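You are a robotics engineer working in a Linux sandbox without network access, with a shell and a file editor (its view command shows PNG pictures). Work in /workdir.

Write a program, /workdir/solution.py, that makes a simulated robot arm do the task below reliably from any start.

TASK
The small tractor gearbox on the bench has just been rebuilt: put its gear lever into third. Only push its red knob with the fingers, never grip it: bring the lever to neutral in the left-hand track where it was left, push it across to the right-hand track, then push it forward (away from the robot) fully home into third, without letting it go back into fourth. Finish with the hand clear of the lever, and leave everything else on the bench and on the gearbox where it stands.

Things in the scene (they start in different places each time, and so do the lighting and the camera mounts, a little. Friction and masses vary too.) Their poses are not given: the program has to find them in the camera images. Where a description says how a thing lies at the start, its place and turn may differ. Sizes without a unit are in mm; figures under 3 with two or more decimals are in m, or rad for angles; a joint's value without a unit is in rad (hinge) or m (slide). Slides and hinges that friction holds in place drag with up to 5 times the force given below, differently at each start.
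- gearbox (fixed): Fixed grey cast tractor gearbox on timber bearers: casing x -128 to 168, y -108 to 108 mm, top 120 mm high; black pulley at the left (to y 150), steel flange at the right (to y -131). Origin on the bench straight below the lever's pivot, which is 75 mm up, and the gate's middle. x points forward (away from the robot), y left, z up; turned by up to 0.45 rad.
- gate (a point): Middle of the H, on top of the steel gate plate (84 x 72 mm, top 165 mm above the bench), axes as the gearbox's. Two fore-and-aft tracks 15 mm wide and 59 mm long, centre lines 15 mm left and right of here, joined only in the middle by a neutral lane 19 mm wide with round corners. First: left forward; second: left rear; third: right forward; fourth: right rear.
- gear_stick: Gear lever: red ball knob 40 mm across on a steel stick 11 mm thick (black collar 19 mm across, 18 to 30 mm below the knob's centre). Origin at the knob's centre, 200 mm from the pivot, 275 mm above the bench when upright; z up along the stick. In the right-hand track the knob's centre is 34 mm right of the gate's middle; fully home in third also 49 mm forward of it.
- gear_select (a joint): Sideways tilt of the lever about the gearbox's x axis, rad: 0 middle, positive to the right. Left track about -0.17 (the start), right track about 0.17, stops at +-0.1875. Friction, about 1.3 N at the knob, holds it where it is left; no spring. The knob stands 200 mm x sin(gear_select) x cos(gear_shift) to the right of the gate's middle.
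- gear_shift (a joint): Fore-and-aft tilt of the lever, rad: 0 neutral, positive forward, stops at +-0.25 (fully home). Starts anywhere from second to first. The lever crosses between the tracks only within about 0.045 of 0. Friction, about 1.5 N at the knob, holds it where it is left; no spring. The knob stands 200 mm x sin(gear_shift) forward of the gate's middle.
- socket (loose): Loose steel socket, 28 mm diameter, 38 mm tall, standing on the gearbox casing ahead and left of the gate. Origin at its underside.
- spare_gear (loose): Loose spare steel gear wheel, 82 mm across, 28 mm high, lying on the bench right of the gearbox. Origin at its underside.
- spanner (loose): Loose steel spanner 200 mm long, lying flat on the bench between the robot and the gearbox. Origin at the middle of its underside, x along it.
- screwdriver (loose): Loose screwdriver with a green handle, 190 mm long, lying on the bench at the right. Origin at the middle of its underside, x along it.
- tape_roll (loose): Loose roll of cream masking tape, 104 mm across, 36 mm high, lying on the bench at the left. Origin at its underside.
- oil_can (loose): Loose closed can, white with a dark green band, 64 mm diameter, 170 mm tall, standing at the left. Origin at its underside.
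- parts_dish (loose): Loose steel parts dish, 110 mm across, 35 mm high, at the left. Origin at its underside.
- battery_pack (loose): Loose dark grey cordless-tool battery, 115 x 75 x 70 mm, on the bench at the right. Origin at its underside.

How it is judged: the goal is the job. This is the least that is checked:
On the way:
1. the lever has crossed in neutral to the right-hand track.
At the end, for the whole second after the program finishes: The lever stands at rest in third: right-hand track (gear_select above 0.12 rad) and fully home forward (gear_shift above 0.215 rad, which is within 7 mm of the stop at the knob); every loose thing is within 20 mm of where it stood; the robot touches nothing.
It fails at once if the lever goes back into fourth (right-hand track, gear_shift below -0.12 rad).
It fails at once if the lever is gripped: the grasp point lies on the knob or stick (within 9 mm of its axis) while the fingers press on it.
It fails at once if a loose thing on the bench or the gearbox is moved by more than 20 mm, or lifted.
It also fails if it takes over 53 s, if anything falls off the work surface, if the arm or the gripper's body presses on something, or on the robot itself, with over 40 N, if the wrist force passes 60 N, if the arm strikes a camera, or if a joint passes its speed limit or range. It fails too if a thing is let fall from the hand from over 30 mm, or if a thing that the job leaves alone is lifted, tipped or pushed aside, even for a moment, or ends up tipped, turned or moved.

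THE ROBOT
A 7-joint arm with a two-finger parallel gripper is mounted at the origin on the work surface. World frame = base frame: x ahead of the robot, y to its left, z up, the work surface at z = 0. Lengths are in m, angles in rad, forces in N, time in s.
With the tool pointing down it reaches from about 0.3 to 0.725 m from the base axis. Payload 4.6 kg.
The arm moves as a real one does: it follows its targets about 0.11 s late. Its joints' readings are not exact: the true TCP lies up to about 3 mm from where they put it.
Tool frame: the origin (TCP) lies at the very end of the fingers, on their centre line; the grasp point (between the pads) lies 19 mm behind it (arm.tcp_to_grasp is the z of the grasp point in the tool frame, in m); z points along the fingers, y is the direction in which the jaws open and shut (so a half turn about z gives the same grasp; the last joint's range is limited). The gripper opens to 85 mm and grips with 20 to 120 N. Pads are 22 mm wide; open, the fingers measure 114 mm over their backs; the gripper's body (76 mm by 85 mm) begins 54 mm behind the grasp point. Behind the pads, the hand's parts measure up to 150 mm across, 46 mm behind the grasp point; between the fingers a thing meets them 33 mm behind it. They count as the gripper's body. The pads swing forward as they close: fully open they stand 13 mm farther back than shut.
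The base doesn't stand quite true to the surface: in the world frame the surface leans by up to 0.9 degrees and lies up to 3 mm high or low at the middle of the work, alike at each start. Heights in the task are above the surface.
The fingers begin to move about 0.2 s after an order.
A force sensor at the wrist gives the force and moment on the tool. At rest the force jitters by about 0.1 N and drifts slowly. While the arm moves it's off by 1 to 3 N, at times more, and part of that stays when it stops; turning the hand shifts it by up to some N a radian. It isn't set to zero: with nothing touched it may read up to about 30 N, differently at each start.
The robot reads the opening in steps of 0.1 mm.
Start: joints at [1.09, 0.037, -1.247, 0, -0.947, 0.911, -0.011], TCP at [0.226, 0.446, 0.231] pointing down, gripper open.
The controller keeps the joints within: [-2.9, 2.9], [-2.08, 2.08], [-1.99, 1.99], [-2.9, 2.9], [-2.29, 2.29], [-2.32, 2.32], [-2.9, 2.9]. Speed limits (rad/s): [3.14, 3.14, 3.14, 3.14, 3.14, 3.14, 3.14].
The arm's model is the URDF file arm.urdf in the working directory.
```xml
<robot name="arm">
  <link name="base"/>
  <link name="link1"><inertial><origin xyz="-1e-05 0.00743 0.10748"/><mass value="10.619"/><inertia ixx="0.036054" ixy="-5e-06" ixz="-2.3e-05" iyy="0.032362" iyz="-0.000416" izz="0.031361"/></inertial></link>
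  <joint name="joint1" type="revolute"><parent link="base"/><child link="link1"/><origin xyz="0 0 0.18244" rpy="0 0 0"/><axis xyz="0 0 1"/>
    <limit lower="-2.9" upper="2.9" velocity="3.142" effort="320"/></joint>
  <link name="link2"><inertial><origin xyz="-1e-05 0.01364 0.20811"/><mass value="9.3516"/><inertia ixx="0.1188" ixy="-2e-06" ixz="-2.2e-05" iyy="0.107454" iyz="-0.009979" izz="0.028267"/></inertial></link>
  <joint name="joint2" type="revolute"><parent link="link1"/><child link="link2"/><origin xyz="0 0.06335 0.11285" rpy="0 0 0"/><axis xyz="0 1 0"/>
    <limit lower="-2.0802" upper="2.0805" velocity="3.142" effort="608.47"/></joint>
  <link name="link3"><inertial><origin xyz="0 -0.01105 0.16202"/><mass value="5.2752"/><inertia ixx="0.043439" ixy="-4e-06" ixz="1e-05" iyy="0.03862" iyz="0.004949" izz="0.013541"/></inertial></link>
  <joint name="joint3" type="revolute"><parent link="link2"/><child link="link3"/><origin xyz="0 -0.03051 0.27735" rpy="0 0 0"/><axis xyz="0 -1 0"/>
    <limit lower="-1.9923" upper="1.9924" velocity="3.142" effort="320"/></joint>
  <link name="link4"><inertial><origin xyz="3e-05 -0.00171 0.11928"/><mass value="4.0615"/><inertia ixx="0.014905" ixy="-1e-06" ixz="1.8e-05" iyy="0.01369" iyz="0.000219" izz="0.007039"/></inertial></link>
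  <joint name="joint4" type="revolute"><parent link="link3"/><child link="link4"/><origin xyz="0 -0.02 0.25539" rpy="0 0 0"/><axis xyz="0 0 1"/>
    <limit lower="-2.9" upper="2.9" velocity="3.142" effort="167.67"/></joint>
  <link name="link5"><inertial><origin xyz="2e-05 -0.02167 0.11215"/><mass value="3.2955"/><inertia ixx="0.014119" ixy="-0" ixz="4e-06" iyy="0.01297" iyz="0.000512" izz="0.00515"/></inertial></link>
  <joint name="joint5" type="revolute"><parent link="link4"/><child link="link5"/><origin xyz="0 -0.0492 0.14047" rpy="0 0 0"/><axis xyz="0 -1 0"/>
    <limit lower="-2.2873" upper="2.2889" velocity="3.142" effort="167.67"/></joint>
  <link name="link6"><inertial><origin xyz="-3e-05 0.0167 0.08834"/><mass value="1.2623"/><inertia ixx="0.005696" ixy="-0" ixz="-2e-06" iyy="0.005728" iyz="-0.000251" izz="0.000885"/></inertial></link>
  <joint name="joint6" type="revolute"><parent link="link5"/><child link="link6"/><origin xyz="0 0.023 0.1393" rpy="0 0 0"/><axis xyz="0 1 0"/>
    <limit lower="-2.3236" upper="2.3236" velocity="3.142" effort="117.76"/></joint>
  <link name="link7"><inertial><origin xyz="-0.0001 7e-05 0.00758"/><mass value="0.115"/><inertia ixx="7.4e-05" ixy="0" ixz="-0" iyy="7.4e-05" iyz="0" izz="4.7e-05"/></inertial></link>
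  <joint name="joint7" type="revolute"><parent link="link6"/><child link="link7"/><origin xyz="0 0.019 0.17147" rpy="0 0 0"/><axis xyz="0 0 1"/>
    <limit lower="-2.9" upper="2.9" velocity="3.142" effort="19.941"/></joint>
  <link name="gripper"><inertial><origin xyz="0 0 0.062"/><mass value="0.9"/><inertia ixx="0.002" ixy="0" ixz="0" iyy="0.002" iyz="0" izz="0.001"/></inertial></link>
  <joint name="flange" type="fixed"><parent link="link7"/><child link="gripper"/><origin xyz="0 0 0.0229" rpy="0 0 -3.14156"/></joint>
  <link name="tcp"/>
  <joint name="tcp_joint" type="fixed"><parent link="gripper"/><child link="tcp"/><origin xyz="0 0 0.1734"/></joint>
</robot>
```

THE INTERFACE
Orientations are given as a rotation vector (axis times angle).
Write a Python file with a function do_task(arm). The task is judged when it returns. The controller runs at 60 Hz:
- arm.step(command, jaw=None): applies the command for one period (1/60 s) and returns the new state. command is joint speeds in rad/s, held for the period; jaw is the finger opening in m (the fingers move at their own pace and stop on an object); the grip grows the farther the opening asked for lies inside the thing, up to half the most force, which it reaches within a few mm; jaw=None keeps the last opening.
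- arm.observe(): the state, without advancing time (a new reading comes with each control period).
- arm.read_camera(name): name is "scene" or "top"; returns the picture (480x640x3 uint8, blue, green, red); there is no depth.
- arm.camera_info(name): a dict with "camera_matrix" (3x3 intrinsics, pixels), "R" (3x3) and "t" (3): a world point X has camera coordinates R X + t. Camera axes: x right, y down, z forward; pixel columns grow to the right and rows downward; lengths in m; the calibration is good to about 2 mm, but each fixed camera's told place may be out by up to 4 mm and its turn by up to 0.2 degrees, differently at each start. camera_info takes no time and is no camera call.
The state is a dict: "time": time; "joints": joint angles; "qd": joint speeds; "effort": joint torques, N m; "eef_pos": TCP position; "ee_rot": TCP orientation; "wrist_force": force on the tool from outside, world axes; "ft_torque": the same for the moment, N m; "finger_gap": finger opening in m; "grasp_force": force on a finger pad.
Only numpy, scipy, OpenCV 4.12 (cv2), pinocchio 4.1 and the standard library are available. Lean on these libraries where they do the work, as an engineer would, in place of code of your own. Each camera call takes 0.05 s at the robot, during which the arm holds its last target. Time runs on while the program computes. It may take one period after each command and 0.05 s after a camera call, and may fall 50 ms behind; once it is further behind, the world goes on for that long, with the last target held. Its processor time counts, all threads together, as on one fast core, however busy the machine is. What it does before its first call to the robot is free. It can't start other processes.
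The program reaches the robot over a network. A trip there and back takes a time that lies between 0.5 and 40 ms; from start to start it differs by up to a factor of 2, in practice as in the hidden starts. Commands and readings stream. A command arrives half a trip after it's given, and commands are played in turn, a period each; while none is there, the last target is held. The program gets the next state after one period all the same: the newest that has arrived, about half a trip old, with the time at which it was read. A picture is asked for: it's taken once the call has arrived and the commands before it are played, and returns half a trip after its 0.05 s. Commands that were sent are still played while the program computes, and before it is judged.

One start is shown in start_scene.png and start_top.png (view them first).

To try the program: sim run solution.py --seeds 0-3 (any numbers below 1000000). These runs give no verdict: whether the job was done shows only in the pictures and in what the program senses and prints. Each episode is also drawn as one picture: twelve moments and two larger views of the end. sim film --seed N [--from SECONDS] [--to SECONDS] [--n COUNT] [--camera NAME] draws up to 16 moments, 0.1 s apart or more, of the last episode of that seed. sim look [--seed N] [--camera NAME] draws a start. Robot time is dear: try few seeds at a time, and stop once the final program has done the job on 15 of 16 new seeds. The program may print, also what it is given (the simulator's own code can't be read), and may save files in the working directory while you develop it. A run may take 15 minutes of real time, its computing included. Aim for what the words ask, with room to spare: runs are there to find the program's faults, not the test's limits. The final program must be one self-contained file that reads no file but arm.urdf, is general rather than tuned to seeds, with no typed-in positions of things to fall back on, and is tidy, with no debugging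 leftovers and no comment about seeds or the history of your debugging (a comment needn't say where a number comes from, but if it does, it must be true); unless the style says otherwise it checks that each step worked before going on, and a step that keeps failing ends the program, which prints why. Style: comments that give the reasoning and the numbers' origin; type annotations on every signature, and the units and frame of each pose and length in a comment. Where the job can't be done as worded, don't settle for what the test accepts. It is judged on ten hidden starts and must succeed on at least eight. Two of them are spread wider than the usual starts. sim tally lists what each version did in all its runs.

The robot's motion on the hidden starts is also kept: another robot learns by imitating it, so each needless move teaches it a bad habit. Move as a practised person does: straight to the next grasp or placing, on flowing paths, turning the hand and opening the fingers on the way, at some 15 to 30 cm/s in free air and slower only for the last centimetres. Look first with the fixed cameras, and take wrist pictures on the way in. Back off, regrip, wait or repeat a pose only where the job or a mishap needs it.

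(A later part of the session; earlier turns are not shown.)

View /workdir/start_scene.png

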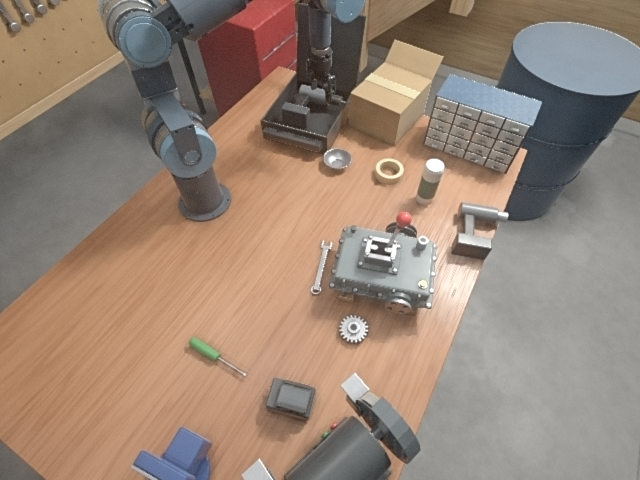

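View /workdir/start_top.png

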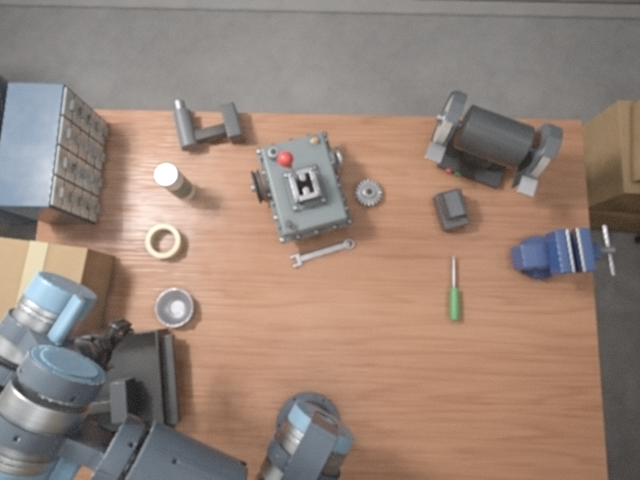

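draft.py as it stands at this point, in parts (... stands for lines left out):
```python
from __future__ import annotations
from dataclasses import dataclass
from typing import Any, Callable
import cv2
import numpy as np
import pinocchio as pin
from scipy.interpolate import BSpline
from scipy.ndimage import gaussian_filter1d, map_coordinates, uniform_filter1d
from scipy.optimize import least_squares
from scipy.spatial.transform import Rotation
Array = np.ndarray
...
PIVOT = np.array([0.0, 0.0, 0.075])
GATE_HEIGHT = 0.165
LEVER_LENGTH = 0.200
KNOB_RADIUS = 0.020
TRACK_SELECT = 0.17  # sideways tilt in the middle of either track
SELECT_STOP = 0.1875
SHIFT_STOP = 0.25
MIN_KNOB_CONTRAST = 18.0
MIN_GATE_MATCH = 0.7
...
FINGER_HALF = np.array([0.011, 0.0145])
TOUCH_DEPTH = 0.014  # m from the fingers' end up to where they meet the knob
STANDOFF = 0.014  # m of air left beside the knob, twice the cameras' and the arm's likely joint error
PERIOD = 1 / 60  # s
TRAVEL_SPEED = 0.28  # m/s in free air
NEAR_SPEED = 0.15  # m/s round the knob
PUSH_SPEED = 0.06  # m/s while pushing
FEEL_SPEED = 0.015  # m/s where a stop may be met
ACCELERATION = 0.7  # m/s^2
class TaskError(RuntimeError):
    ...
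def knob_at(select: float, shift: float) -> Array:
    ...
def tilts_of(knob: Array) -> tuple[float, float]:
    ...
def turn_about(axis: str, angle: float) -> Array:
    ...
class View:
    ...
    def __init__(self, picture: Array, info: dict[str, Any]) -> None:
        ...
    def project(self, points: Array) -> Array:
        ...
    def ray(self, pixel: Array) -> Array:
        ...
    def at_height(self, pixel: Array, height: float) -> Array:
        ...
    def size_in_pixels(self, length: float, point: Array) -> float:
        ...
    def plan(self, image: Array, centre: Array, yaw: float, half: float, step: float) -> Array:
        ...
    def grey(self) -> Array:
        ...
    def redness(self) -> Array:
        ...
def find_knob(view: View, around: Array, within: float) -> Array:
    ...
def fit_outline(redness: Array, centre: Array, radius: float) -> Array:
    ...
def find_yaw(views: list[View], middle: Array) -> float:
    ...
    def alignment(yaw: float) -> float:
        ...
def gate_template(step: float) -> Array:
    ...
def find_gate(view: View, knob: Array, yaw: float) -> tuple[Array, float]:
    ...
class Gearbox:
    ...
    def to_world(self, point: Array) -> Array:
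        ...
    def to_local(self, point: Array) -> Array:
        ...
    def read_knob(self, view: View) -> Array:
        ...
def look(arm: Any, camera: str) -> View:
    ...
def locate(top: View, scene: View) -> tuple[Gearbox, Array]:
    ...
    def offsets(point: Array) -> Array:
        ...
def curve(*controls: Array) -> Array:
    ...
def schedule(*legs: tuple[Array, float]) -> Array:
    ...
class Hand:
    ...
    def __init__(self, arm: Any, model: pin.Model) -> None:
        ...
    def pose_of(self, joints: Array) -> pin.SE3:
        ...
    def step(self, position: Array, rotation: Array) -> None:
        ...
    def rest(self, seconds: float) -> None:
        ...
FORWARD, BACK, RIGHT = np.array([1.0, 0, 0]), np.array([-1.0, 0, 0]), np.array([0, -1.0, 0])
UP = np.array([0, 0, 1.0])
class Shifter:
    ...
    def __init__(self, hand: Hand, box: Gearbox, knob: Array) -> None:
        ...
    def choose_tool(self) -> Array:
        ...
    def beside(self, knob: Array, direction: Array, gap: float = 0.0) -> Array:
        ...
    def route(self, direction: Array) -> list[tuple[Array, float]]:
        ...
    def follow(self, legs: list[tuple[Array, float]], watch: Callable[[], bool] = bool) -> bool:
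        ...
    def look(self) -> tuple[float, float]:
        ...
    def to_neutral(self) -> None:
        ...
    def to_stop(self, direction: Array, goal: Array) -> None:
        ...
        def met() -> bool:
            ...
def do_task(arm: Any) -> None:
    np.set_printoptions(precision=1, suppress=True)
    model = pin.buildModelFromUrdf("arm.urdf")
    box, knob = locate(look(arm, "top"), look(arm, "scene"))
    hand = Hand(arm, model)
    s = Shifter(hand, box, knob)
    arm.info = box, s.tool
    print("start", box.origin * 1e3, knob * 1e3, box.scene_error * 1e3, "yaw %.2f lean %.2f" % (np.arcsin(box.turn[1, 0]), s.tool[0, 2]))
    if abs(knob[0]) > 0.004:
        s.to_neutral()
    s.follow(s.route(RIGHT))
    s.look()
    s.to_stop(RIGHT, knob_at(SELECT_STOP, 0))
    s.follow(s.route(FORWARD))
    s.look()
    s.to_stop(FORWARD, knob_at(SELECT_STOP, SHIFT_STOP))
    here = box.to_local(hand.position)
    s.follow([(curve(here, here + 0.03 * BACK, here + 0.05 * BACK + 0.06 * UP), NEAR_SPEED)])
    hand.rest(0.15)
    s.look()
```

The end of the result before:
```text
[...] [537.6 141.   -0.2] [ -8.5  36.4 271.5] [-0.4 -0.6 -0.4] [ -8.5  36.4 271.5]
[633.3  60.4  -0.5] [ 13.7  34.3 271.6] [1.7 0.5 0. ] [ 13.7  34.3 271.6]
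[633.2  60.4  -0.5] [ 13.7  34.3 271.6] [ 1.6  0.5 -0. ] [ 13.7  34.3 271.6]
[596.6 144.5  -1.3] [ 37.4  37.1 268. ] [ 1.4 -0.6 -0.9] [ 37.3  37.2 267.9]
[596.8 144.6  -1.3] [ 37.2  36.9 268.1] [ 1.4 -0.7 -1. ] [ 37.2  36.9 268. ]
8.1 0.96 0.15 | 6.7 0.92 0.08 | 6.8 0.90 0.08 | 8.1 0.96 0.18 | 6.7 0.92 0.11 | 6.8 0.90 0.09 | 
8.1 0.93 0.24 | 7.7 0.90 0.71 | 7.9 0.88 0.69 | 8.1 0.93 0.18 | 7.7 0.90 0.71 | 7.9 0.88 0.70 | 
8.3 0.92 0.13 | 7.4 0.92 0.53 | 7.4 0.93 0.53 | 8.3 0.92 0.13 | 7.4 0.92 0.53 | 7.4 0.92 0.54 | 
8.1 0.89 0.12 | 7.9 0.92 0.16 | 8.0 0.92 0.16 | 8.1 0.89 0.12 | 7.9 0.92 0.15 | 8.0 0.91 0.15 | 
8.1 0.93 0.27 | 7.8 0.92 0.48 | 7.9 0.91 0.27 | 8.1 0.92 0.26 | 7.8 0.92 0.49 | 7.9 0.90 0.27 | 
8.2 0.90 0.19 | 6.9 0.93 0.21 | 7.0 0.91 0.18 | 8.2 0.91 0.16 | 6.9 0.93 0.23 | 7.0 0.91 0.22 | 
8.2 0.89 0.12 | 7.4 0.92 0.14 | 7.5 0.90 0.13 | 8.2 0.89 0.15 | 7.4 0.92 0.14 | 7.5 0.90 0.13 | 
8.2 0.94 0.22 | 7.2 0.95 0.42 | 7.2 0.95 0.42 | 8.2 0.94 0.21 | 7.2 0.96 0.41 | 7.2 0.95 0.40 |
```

```bash
cd /workdir; cat draft.py wrap.txt > dev.py; sim run dev.py --seeds 0-3; ls pics logs
cat > plot.py <<'E'
import pickle,glob,sys,numpy as np,cv2,os
fs=sorted(glob.glob('logs/*.pkl'),key=os.path.getmtime)[-int(sys.argv[1]):]
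rows=[];pics=[]
for f in fs:
    d=pickle.load(open(f,'rb')); o,R,k=d['box'][0]
    t=np.array([s['time'] for _,s in d['log']]); F=np.array([s['wrist_force'] for _,s in d['log']]); F=(F-F[0])@R
    P=(np.array([s['eef_pos'] for _,s in d['log']])-o)@R
    im=np.full((300,1800,3),255,np.uint8)
    for y in range(-25,15,5): cv2.line(im,(0,100-y*8),(1500,100-y*8),(200,200,200) if y else (0,0,0))
    for x in range(15): cv2.line(im,(x*110,0),(x*110,300),(220,220,220))
    for j,c in enumerate([(0,0,255),(0,160,0),(255,0,0)]):
        cv2.polylines(im,[np.c_[t*110,100-F[:,j]*8].astype(np.int32)],False,c)
    cv2.polylines(im,[np.c_[1650-P[:,1]*1500,150-P[:,0]*1500].astype(np.int32)],False,(0,0,0)); cv2.circle(im,(int(1650-k[1]*1500),int(150-k[0]*1500)),30,(0,0,255))
    cv2.putText(im,f,(5,290),0,.6,(0,0,0)); rows.append(im)
    pr=[]
    for n,_,p,i in d['pics'][1:]:
        c=i['camera_matrix']@(i['R']@(o+[0,0,.27])+i['t']); c=(c[:2]/c[2]).astype(int)
        pr.append(cv2.resize(p[c[1]-55:c[1]+55,c[0]-55:c[0]+55],(330,330),interpolation=cv2.INTER_CUBIC))
    pr=(pr+[np.zeros((330,330,3),np.uint8)]*5)[:5]; pics.append(np.hstack(pr))
cv2.imwrite('pics/f.png',np.vstack(rows)); cv2.imwrite('pics/l.png',np.vstack(pics))
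E
python3 plot.py 4
```

View /workdir/pics/f.png

View /workdir/pics/l.png

```text
seed 0: ran (12.85 s, 0.05 s of it while the program computed)
  peaks (forces smoothed over 0.04 s; joint_speed as a share of its limit): {'wrist_N': 13.08, 'joint_speed': 0.18}
  printed:
    start [539.8  44.1   1.1] [ 40.6  34.8 267.7] [-3.  -0.7  0.4] yaw -0.44 lean 0.00
    look 4.7667 [  4.5  35.4 271.8]
    stop False 7.3667 [-0.  -7.3 -0. ]
    look 8.25 [  5.9 -35.2 271.8]
    stop False 10.4833 [ 6.8 -0.1 -0.5]
    look 11.5 [ 53.  -34.7 264.7]
    log 539_44
seed 1: ran (11.18 s, 0.05 s of it while the program computed)
  peaks (forces smoothed over 0.04 s; joint_speed as a share of its limit): {'wrist_N': 12.44, 'joint_speed': 0.19}
  printed:
    start [494.5 186.5  -1.9] [ -5.4  33.6 272.1] [ 0.6 -1.9 -2.2] yaw 0.39 lean 0.00
    look 3.1333 [ -0.1  33.4 272.2]
    stop False 5.7 [ 0.1 -7.4  0. ]
    look 6.5833 [  3.1 -38.  271.3]
    stop False 8.8167 [ 6.2  0.3 -1.1]
    look 9.8333 [ 55.3 -35.5 263.9]
    log 494_186
seed 2: ran (12.89 s, 0.06 s of it while the program computed)
  peaks (forces smoothed over 0.04 s; joint_speed as a share of its limit): {'wrist_N': 14.38, 'joint_speed': 0.19}
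  printed:
    start [577.2 -81.4   0.9] [ 22.8  35.3 270.5] [-2.3 -0.6  0.3] yaw -0.37 lean 0.00
    look 4.7917 [  8.3  34.7 271.8]
    stop False 7.4083 [ 0.1 -7.4  0.1]
    look 8.2917 [  8.8 -36.3 271.5]
    stop False 10.525 [ 6.1 -0.  -1.1]
    look 11.5417 [ 53.  -34.7 264.7]
    log 577_-81
seed 3: ran (12.07 s, 0.05 s of it while the program computed)
  peaks (forces smoothed over 0.04 s; joint_speed as a share of its limit): {'wrist_N': 10.02, 'joint_speed': 0.21}
  printed:
    start [587.2 -74.6   0. ] [ -4.5  35.4 271.8] [-0.5 -0.4 -0.1] yaw 0.06 lean 0.00
    look 3.9833 [  1.3  34.5 272. ]
    stop False 6.5833 [-0.2 -7.2 -0.3]
    look 7.4667 [  2.  -38.2 271.3]
    stop False 9.7 [ 6.9  0.2 -0.4]
    look 10.7167 [ 54.  -36.5 264.1]
    log 587_-74
seed 0 drawn, picture: /workdir/pics/film_12_0.png
seed 1 drawn, picture: /workdir/pics/film_12_1.png
seed 2 drawn, picture: /workdir/pics/film_12_2.png
seed 3 drawn, picture: /workdir/pics/film_12_3.png
4 run
logs:
494_186.pkl
539_44.pkl
577_-81.pkl
587_-74.pkl

pics:
c_scene.png
c_top.png
film_12_0.png
film_12_1.png
film_12_2.png
film_12_3.png
g.png
look_1.png
```

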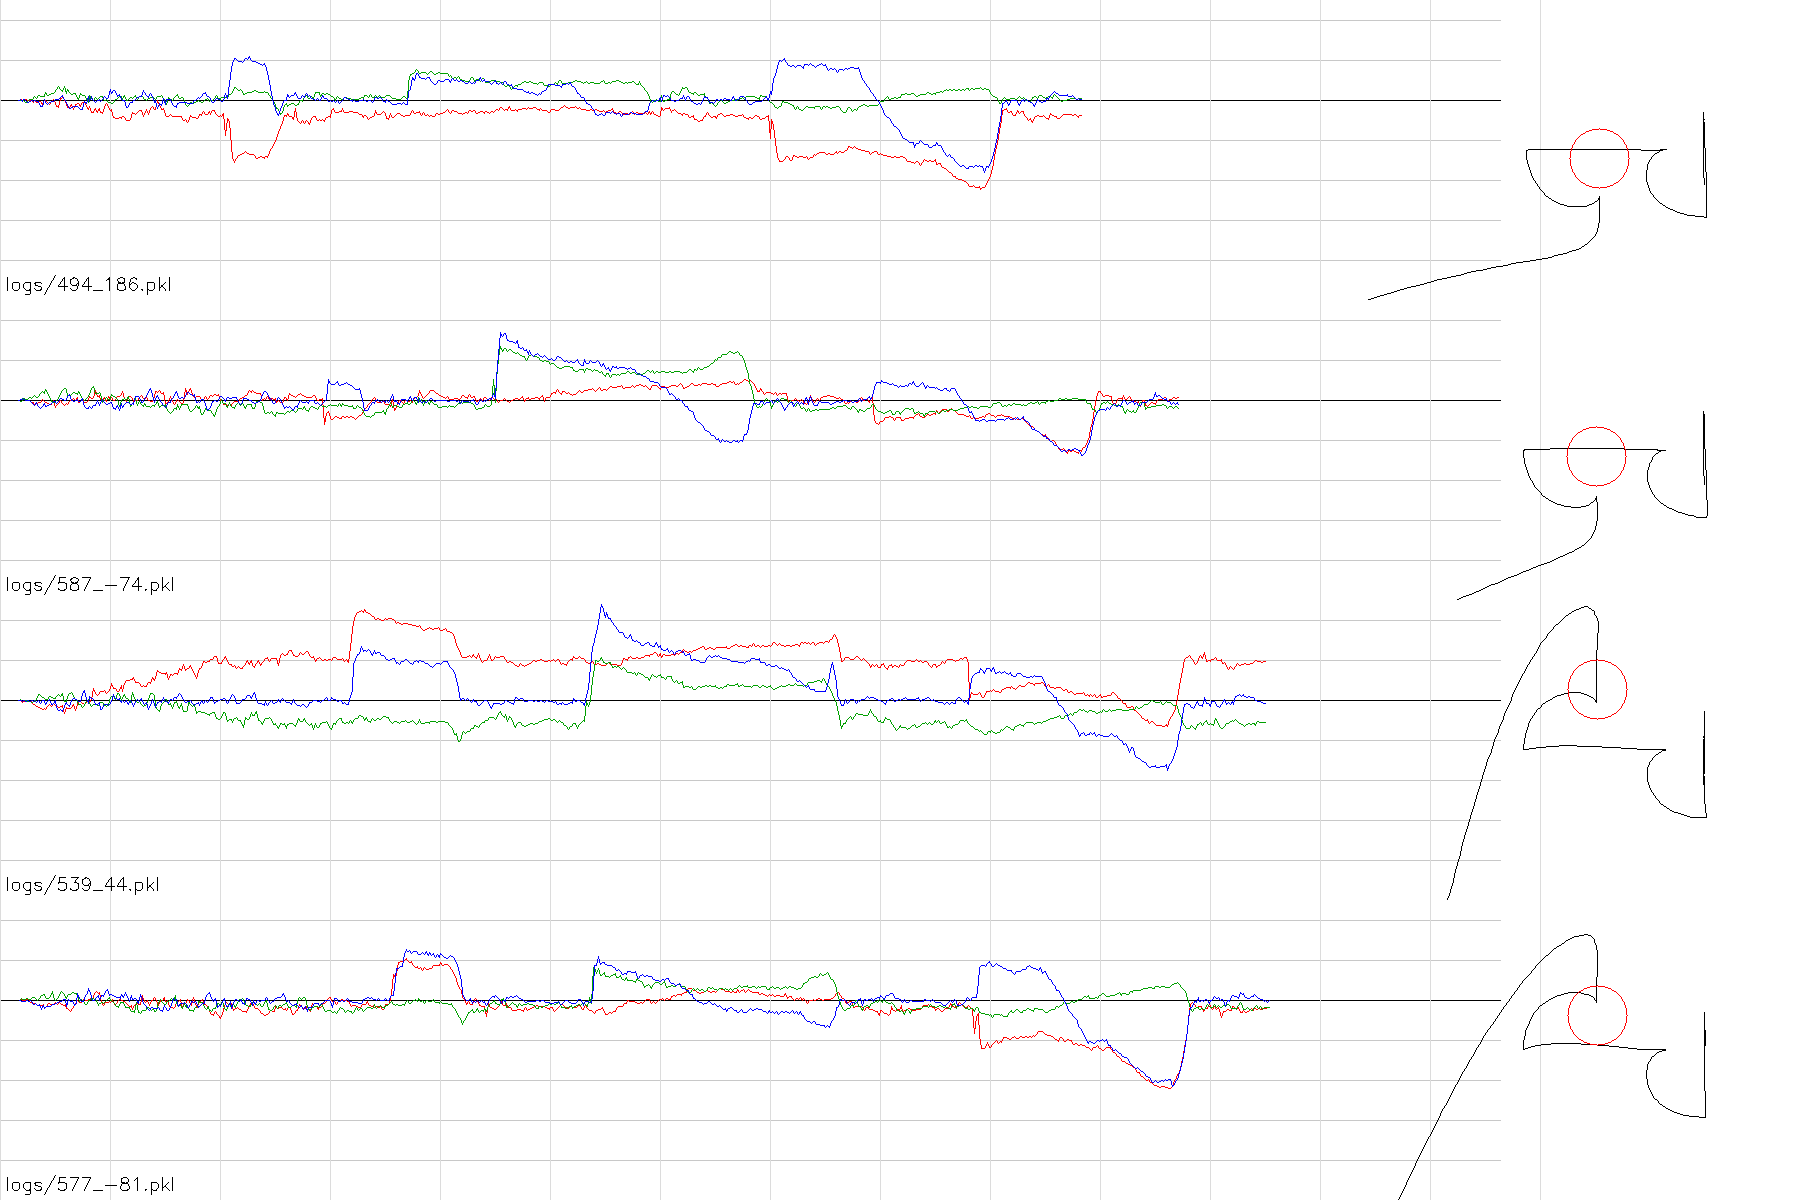

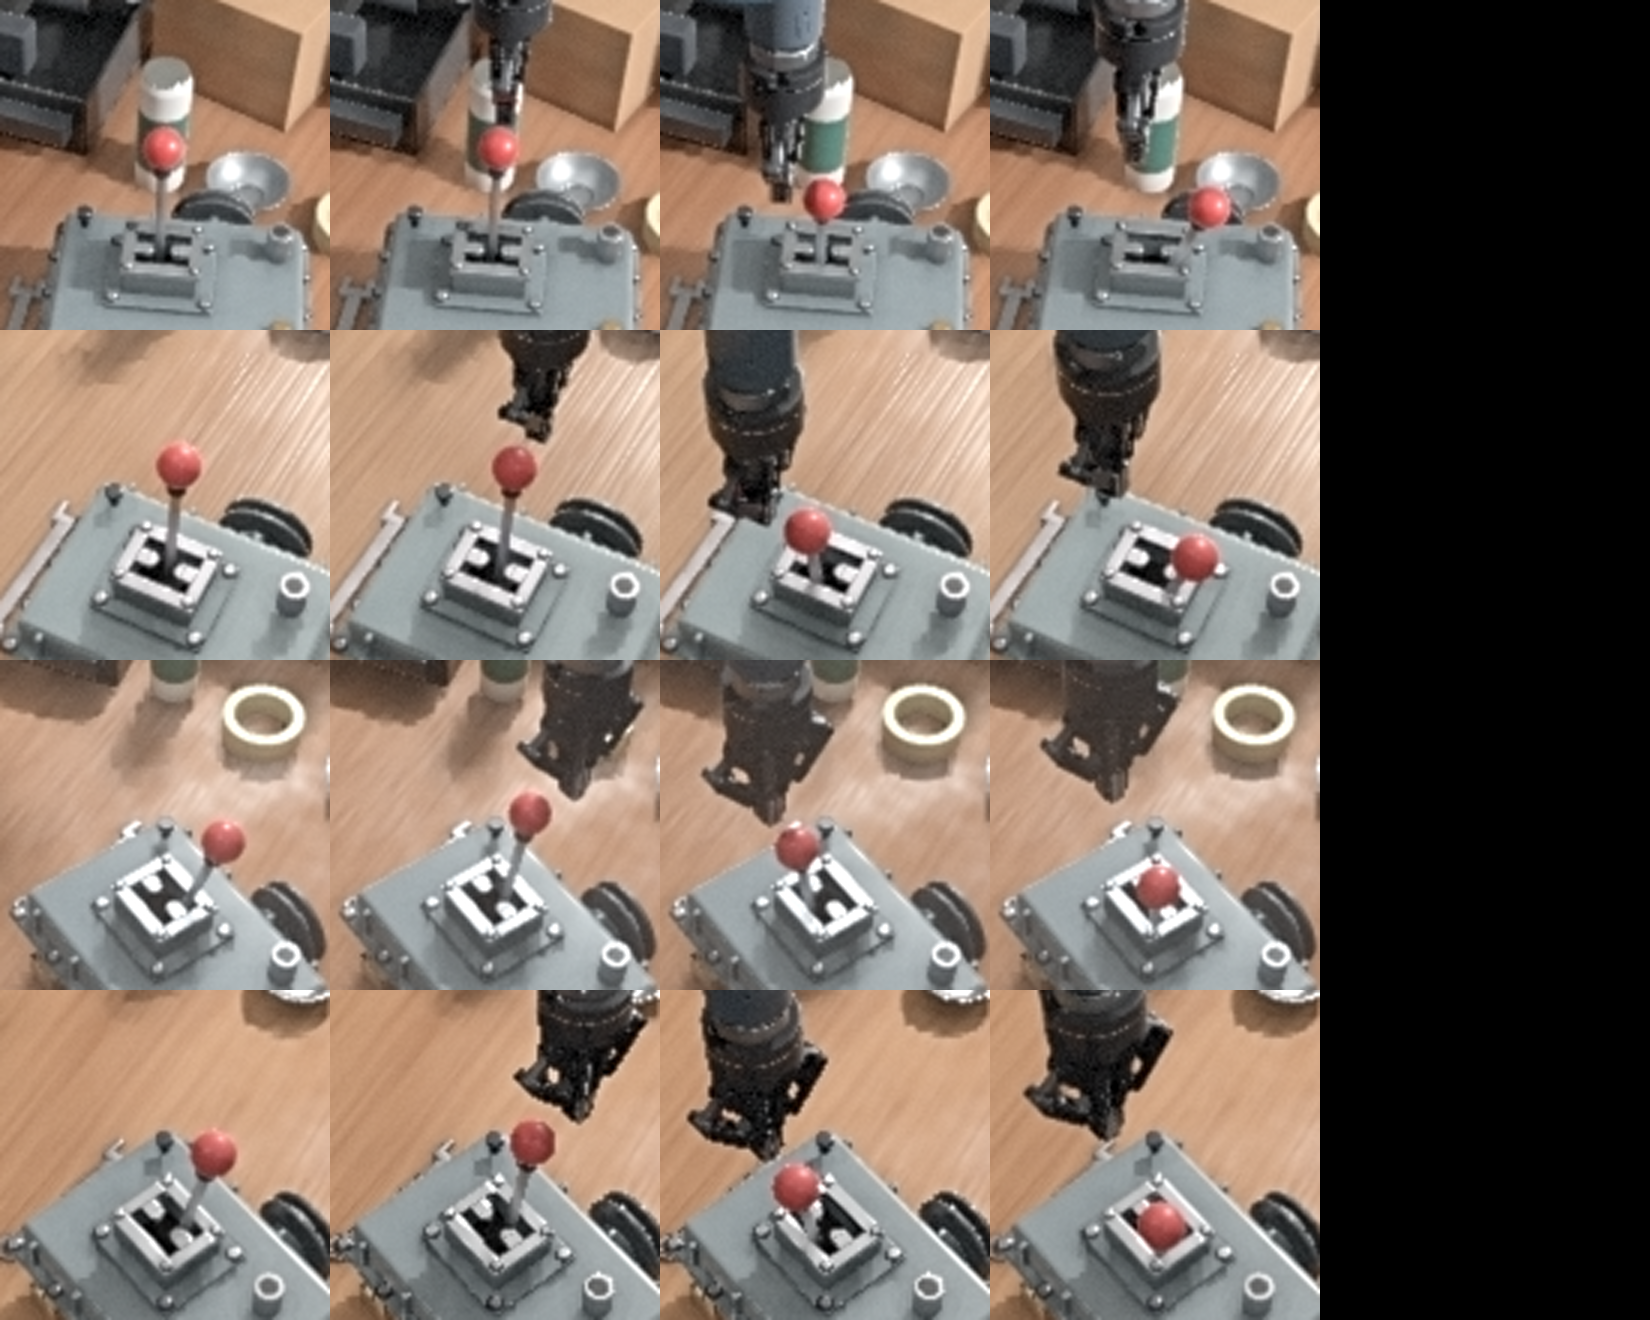

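```bash
cd /workdir; cat > onset.py <<'E'
import pickle,glob,sys,os
from draft import *
np.set_printoptions(precision=1,suppress=True,linewidth=220)
for f in sorted(glob.glob('logs/*.pkl'),key=os.path.getmtime)[-int(sys.argv[1]):]:
    d=pickle.load(open(f,'rb')); o,R,k=d['box'][0]
    vs=[View(p,i) for n,_,p,i in d['pics']]; b,k=locate(vs[0],vs[1])
    ks=[k]+[b.read_knob(v) for v in vs[2:]]; idx=[0]+[x[1] for x in d['pics'][2:]]
    F=np.array([s['wrist_force'] for _,s in d['log']])@R; P=(np.array([s['eef_pos'] for _,s in d['log']])-o)@R
    print(f,[x*1e3 for x in ks], d['log'][-1][1]['finger_gap'])
    for j in range(len(idx)-1):
        for i in range(idx[j]+9,idx[j+1]-3):
            if np.linalg.norm(F[i]-F[i-8:i-3].mean(0))>1.9 and np.linalg.norm(P[i]-ks[j])<.05:
                print('   onset',(P[i-1]-ks[j])*1e3); break
        if j>0:
            ax=(np.array([0,-1,0]) if j==1 else np.array([1,0,0])); seg=slice(idx[j]+5,idx[j+1]); p=P[seg]@ax*1e3; ff=-(F[seg]-F[idx[j]])@ax; e=p.argmax()
            g=np.arange(p[e]-14,p[e]+.1,2); print('     pos',g,'F',np.interp(g,p[:e+1],ff[:e+1]))
E
python3 onset.py 4
```

View /workdir/pics/film_12_2.png

```text
logs/494_186.pkl [array([ -5.4,  33.6, 272.1]), array([ -0.1,  33.4, 272.2]), array([  3.1, -38. , 271.3]), array([ 55.3, -35.5, 263.9])] 0.0
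   onset [-35.8   0.3 -13.7]
   onset [  0.3  29.1 -13.8]
     pos [21.1 23.1 25.1 27.1 29.1 31.1 33.1 35.1] F [ 0.2 -0.4 -0.5 -0.7 -0.9 -0.7 -0.1 -0.5]
   onset [-38.5   0.2 -14.4]
     pos [11. 13. 15. 17. 19. 21. 23. 25.] F [4.3 4.7 5.2 5.4 6.2 5.9 7.6 9.1]
logs/587_-74.pkl [array([ -4.5,  35.4, 271.8]), array([  1.3,  34.5, 272. ]), array([  2. , -38.2, 271.3]), array([ 54. , -36.5, 264.1])] 0.0
   onset [-34.4  -0.2 -13.7]
   onset [ -0.7  34.9 -13.9]
     pos [21.6 23.6 25.6 27.6 29.6 31.6 33.6 35.6] F [-0.2 -0.5 -0.4 -0.5 -0.5 -0.4 -0.5 -0.4]
   onset [-33.4   0.3 -14.5]
     pos [11.8 13.8 15.8 17.8 19.8 21.8 23.8 25.8] F [2.3 2.9 2.4 2.6 3.  4.2 5.6 6.9]
logs/539_44.pkl [array([ 40.6,  34.8, 267.7]), array([  4.5,  35.4, 271.8]), array([  5.9, -35.2, 271.8]), array([ 53. , -34.7, 264.7])] 0.0
   onset [ 29.7   0.1 -12.9]
   onset [ -2.3  30.3 -13.9]
     pos [21. 23. 25. 27. 29. 31. 33. 35.] F [ 0.2 -0.1 -0.5 -0.8 -0.7 -0.4 -0.5 -0.8]
   onset [-32.3  -1.1 -15.3]
     pos [11.6 13.6 15.6 17.6 19.6 21.6 23.6 25.6] F [3.1 3.3 4.  4.2 4.4 4.6 6.2 8. ]
logs/577_-81.pkl [array([ 22.8,  35.3, 270.5]), array([  8.3,  34.7, 271.8]), array([  8.8, -36.3, 271.5]), array([ 53. , -34.7, 264.7])] 0.0
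   onset [ 27.9  -0.1 -13.2]
   onset [ -4.1  29.3 -13.9]
     pos [20.9 22.9 24.9 26.9 28.9 30.9 32.9 34.9] F [-0.2 -0.5 -0.7 -0.6 -0.8 -0.9 -0.6 -0.5]
   onset [-35.2  -0.4 -14.9]
     pos [10.9 12.9 14.9 16.9 18.9 20.9 22.9 24.9] F [ 3.1  3.6  4.4  5.1  4.9  6.5  8.4 10. ]
```

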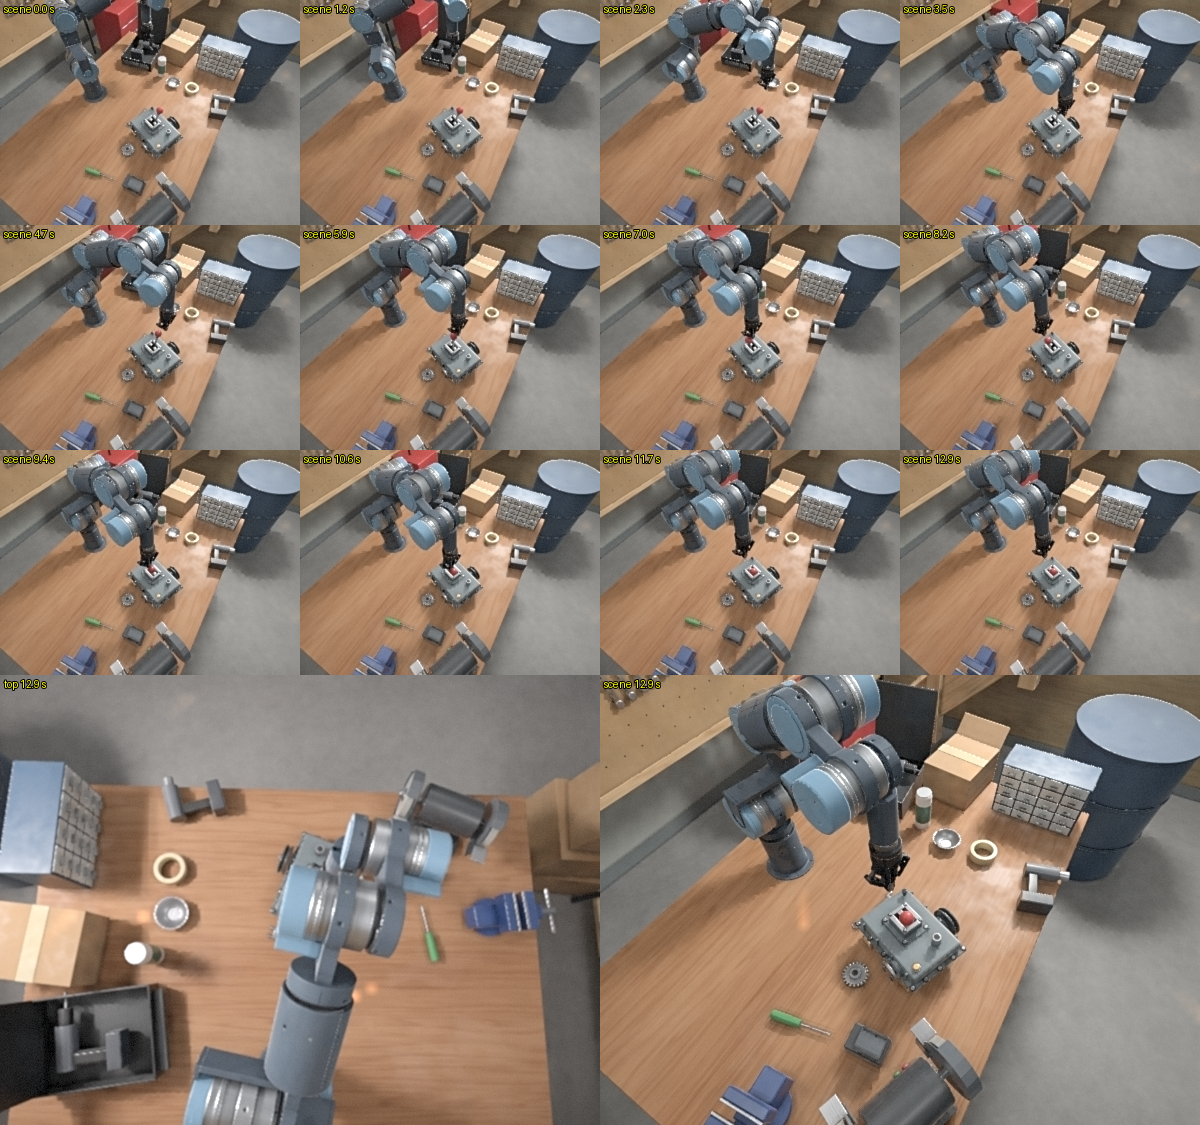

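```bash
cd /workdir; cat > ov.py <<'E'
from draft import *
import pickle,glob
tiles=[]
for f in sorted(glob.glob('data/*.pkl')):
    d=pickle.load(open(f,'rb'))
    vs=[View(((d[n][0].astype(int)+d[n][1])//2).astype(np.uint8),d[n+'_i']) for n in('top','scene')]
    b,k=locate(*vs); yaw=np.arcsin(b.turn[1,0]); v=vs[0]
    px=find_knob(v,b.to_world(k),.03); g,_=find_gate(v,v.at_height(px,.272),yaw)
    im=v.plan(v.picture,g,yaw,.06,.0005); T=gate_template(.0005); c,_=cv2.findContours((T<.5).astype(np.uint8),cv2.RETR_LIST,cv2.CHAIN_APPROX_NONE,offset=(120-64,120-76)); cv2.drawContours(im,c,-1,(0,255,0),1)
    cv2.rectangle(im,(120-72,120-84),(120+72,120+84),(255,0,0)); col=[np.ascontiguousarray(im[::-1,::-1])]
    for v in vs:
        px=find_knob(v,b.to_world(k),.03); M=np.array([[10,0,120-10*px[0]],[0,10,120-10*px[1]]])
        im=cv2.warpAffine(v.picture,M,(241,241),flags=cv2.INTER_CUBIC); cv2.circle(im,(120,120),round(10*v.size_in_pixels(.02,b.to_world(k))),(0,255,0)); col.append(im)
    tiles.append(np.vstack(col))
cv2.imwrite('pics/g.png',np.hstack(tiles))
E
python3 ov.py
```

View /workdir/pics/g.png

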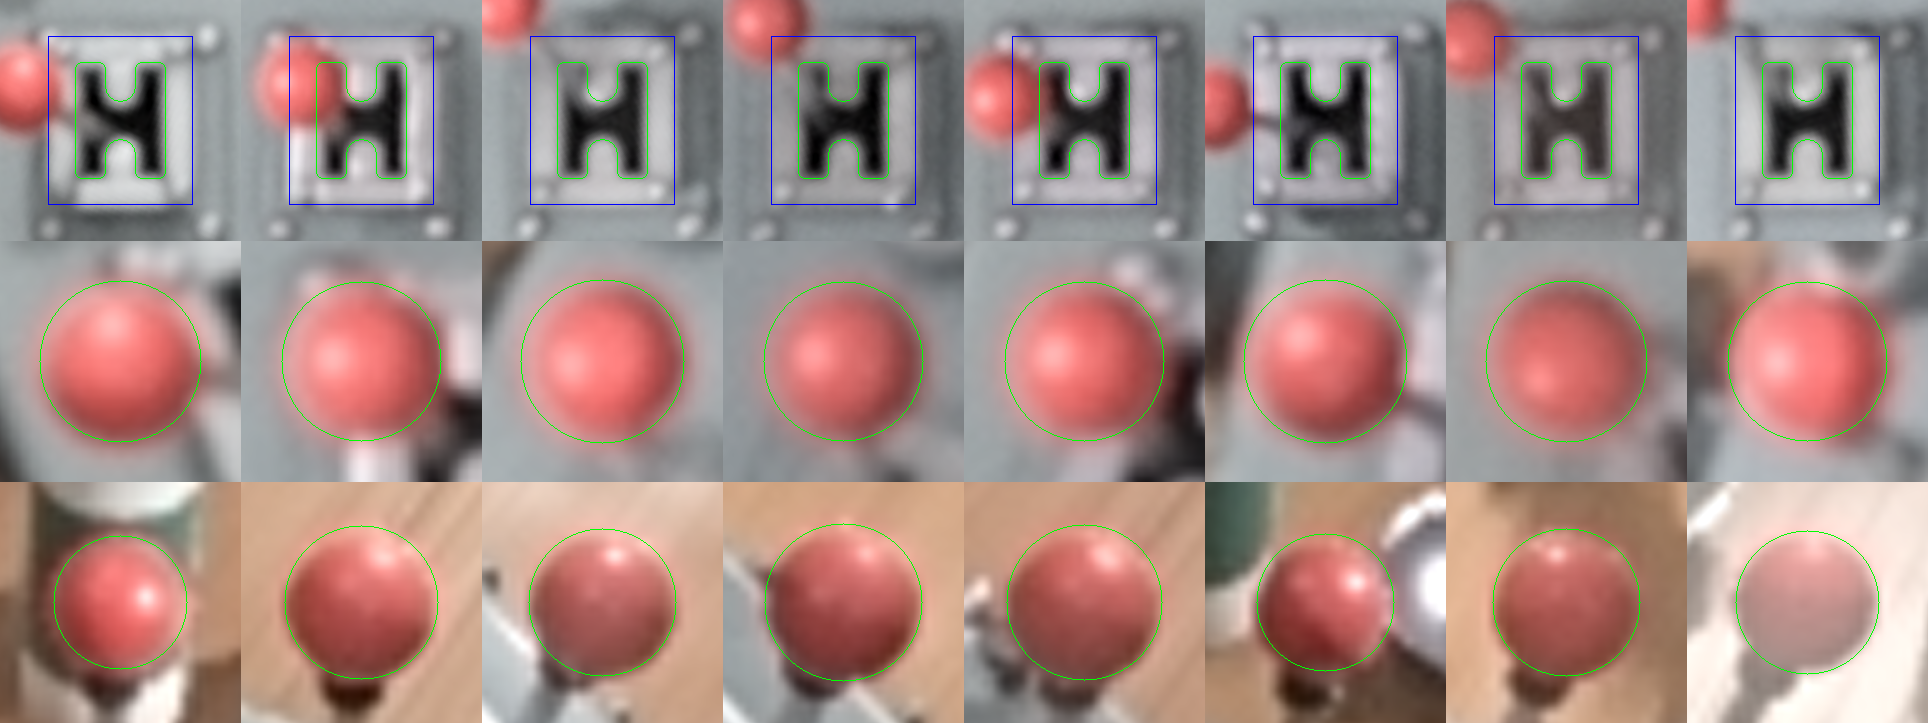

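```bash
cd /workdir; python3 - <<'E'
s=open('draft.py').read()
s=s[:s.index("    if abs(knob[0]) > 0.004")]+'''    s.follow(s.route(FORWARD))
    s.to_stop(FORWARD, knob_at(-.175, SHIFT_STOP))
    s.follow(s.route(RIGHT)); s.look()
    s.follow(s.route(BACK))
    s.to_stop(BACK, knob_at(-.175, -SHIFT_STOP))
    s.follow(s.route(RIGHT)); s.look()
'''
open('exp.py','w').write(s+open('wrap.txt').read())
E
sim run exp.py --seeds 1-3; python3 plot.py 3
```

View /workdir/pics/f.png

```text
seed 1: ran (11.15 s)
  peaks (forces smoothed over 0.04 s; joint_speed as a share of its limit): {'wrist_N': 12.93, 'joint_speed': 0.19}
  printed:
    start [494.5 186.5  -1.9] [ -5.4  33.6 272.1] [ 0.6 -1.9 -2.2] yaw 0.39 lean 0.00
    stop False 4.1 [ 6.  -0.3 -1.1]
    look 4.9667 [ 54.8  34.4 264.3]
    stop False 8.9333 [-7.4 -0.1 -0.3]
    look 9.8 [-46.7  32.6 266.7]
    log 494_186
seed 2: ran (11.57 s)
  peaks (forces smoothed over 0.04 s; joint_speed as a share of its limit): {'wrist_N': 14.53, 'joint_speed': 0.25}
  printed:
    start [577.2 -81.4   0.9] [ 22.8  35.3 270.5] [-2.3 -0.6  0.3] yaw -0.37 lean 0.00
    stop False 4.5667 [ 6.2 -0.3 -0.9]
    look 5.4333 [ 53.2  33.6 264.9]
    stop False 9.35 [-7.4  0.   0.2]
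    look 10.2167 [-49.3  33.8 265.9]
    log 577_-81
seed 3: ran (11.95 s)
  peaks (forces smoothed over 0.04 s; joint_speed as a share of its limit): {'wrist_N': 9.88, 'joint_speed': 0.21}
  printed:
    start [587.2 -74.6   0. ] [ -4.5  35.4 271.8] [-0.5 -0.4 -0.1] yaw 0.06 lean 0.00
    stop False 4.95 [ 6.7 -0.1 -0.4]
    look 5.8167 [ 53.7  33.7 264.7]
    stop False 9.7333 [-7.  -0.1  0.1]
    look 10.6 [-48.5  32.7 266.3]
    log 587_-74
seed 1 drawn, picture: /workdir/pics/film_15_1.png
seed 2 drawn, picture: /workdir/pics/film_15_2.png
seed 3 drawn, picture: /workdir/pics/film_15_3.png
3 run
```

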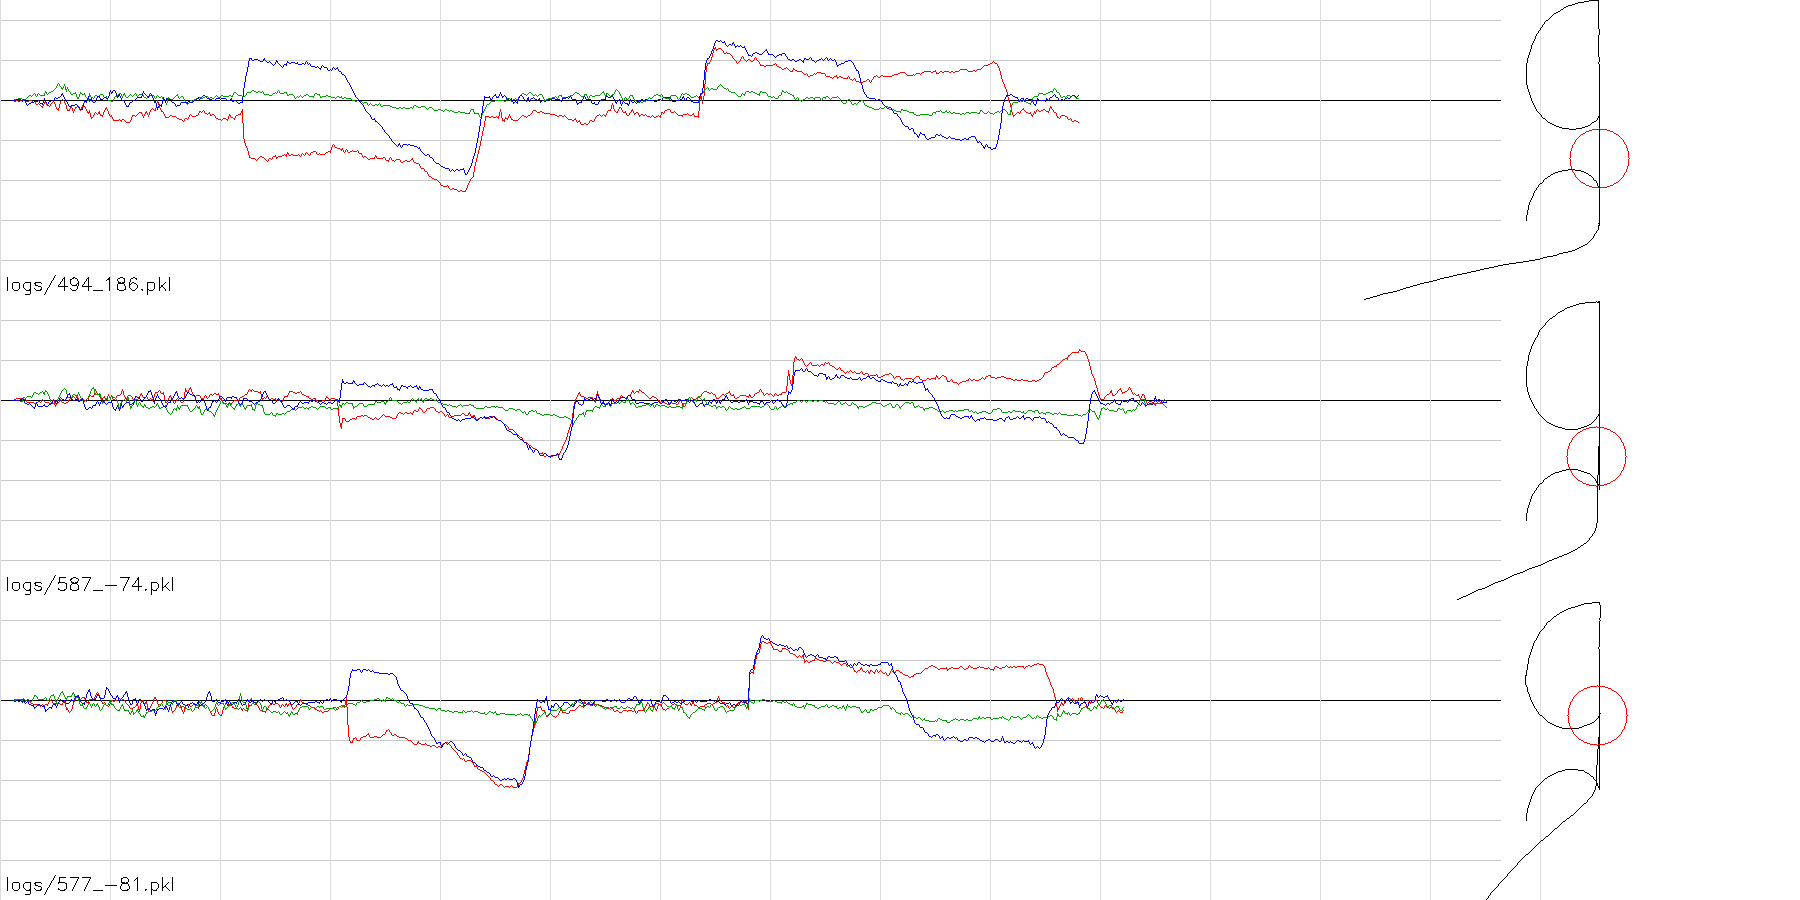

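```bash
cd /workdir; cat > t5.py <<'E'
import pickle,glob,sys,os
from draft import *
np.set_printoptions(precision=1,suppress=True,linewidth=220)
m=pin.buildModelFromUrdf('arm.urdf'); dd=m.createData()
for f in ['logs/539_44.pkl']:
    d=pickle.load(open(f,'rb')); o,R,k=d['box'][0]
    q=d['log'][0][1]['joints']+np.cumsum([c for c,_ in d['log']],0)/60
    T=[]
    for x in q: pin.framesForwardKinematics(m,dd,x); T.append((dd.oMf[m.getFrameId('tcp')].translation-o)@R)
    F=np.array([s['wrist_force'] for _,s in d['log']])@R; P=(np.array([s['eef_pos'] for _,s in d['log']])-o)@R
    for i in list(range(172,256,3))+list(range(560,650,4)): print(i,T[i]*1e3,P[i]*1e3,F[i]-F[170])
E
python3 t5.py
```

```text
172 [ 73.2  34.8 254.2] [ 79.4  34.6 254.6] [0.3 0.6 0.1]
175 [ 70.3  34.9 254.4] [ 76.4  34.7 254.6] [0.1 1.2 0. ]
178 [ 67.3  34.9 254.6] [ 73.3  34.8 254.7] [-0.2  0.6 -0.3]
181 [ 64.3  35.  254.8] [ 70.3  34.9 254.8] [1.5 1.  0.5]
184 [ 61.3  35.  255. ] [ 67.7  35.2 255.1] [5.5 1.2 5.1]
187 [ 58.3  35.  255.3] [ 65.3  35.4 255.8] [6.2 1.5 6.7]
190 [ 55.3  35.1 255.5] [ 62.5  35.4 256.2] [5.9 1.4 6.1]
193 [ 52.3  35.1 255.8] [ 59.4  35.4 256.4] [5.4 1.2 5.7]
196 [ 49.3  35.2 256.1] [ 56.3  35.4 256.6] [5.2 1.2 5.9]
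199 [ 46.3  35.2 256.3] [ 53.3  35.4 256.9] [4.9 1.5 5.6]
202 [ 43.4  35.3 256.6] [ 50.3  35.5 257.1] [5.1 1.4 4.9]
205 [ 40.4  35.3 256.9] [ 47.2  35.5 257.3] [4.9 0.9 5.3]
208 [ 37.4  35.4 257.2] [ 44.2  35.5 257.6] [4.5 0.6 4.5]
211 [ 34.4  35.4 257.5] [ 41.2  35.5 257.8] [4.5 1.  5.2]
214 [ 32.1  35.5 257.7] [ 38.2  35.6 258.1] [4.4 0.9 4.7]
217 [ 31.1  35.5 257.8] [ 35.4  35.6 258.4] [4.1 0.5 5. ]
220 [ 31.   35.5 257.8] [ 33.2  35.6 258.6] [3.8 0.7 4.9]
223 [ 31.   35.5 257.8] [ 32.1  35.6 258.6] [3.9 0.8 4.6]
226 [ 31.   35.5 257.8] [ 31.7  35.6 258.5] [3.7 0.8 4.2]
229 [ 31.1  35.5 257.8] [ 31.6  35.6 258.3] [4.  0.8 4.7]
232 [ 32.1  35.7 257.8] [ 31.5  35.6 258.3] [3.8 0.9 4.8]
235 [ 34.3  36.8 257.8] [ 31.6  35.6 258.1] [3.6 0.4 4.4]
238 [ 36.8  39.7 257.8] [ 32.2  36.  257.7] [ 2.9 -0.7  3.5]
241 [ 38.5  44.6 257.8] [ 33.8  37.  257.5] [ 0.8 -1.5 -0. ]
244 [ 39.   51.3 257.8] [ 35.9  39.9 257.3] [ 0.2 -0.6  0. ]
247 [ 37.8  58.5 257.8] [ 37.8  44.9 257.3] [ 0.3  0.  -0.2]
250 [ 35.   65.4 257.8] [ 38.3  51.4 257.2] [ 0.2  0.2 -0.1]
253 [ 30.8  71.6 257.8] [ 37.2  58.4 257.2] [-0.3  0.7 -0.2]
560 [ 14.4 -36.2 251.4] [ 12.9 -36.1 251.4] [-3.4  1.4  0.4]
564 [ 15.4 -36.2 251.4] [ 13.8 -36.1 251.3] [-3.9  1.3 -1.1]
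568 [ 16.4 -36.2 251.4] [ 14.8 -36.1 251.2] [-4.   1.8 -2.6]
572 [ 17.4 -36.2 251.4] [ 15.7 -36.1 251.2] [-4.3  2.2 -4. ]
576 [ 18.4 -36.2 251.4] [ 16.7 -36.1 251.1] [-4.4  2.1 -4.4]
580 [ 19.4 -36.2 251.4] [ 17.8 -36.  251.2] [-4.6  2.1 -4.3]
584 [ 20.4 -36.2 251.4] [ 18.9 -36.1 251.3] [-4.4  2.1 -4.4]
588 [ 21.4 -36.2 251.4] [ 19.9 -36.1 251.4] [-4.4  2.1 -4.5]
592 [ 22.4 -36.2 251.4] [ 20.9 -36.1 251.4] [-4.2  2.3 -4.5]
596 [ 23.4 -36.2 251.4] [ 21.9 -36.1 251.4] [-5.2  2.2 -5.1]
600 [ 24.4 -36.2 251.4] [ 22.8 -36.1 251.3] [-6.   2.4 -6.5]
604 [ 25.4 -36.2 251.4] [ 23.6 -36.1 251.2] [-6.4  2.7 -7.1]
608 [ 26.2 -36.2 251.4] [ 24.4 -36.2 251.1] [-7.5  3.  -7.7]
612 [ 26.4 -36.2 251.4] [ 25.1 -36.2 251. ] [-7.8  3.5 -8.2]
616 [ 26.3 -36.2 251.4] [ 25.5 -36.3 250.8] [-8.2  3.3 -8.4]
620 [ 24.7 -36.2 251.4] [ 25.6 -36.2 250.9] [-8.1  3.4 -8. ]
624 [ 20.1 -36.2 252.2] [ 25.1 -36.3 251.2] [-6.7  2.9 -7.2]
628 [ 12.9 -36.2 254.9] [ 22.7 -36.3 251.9] [-2.6  1.7 -3.7]
632 [  4.9 -36.2 260.4] [ 17.7 -36.2 254.3] [ 0.4 -0.  -0.5]
636 [ -1.9 -36.2 267.6] [  9.9 -36.3 258.8] [-0.7 -0.1 -0.6]
640 [ -7.7 -36.2 275.8] [  2.7 -36.  265.2] [ 0.2  0.3 -0.8]
644 [-12.6 -36.2 284.5] [ -4.2 -36.1 272.4] [-0.2  0.7 -0.8]
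648 [-16.8 -36.2 293.5] [ -9.8 -36.1 280.6] [-0.1  0.9 -0.7]
```

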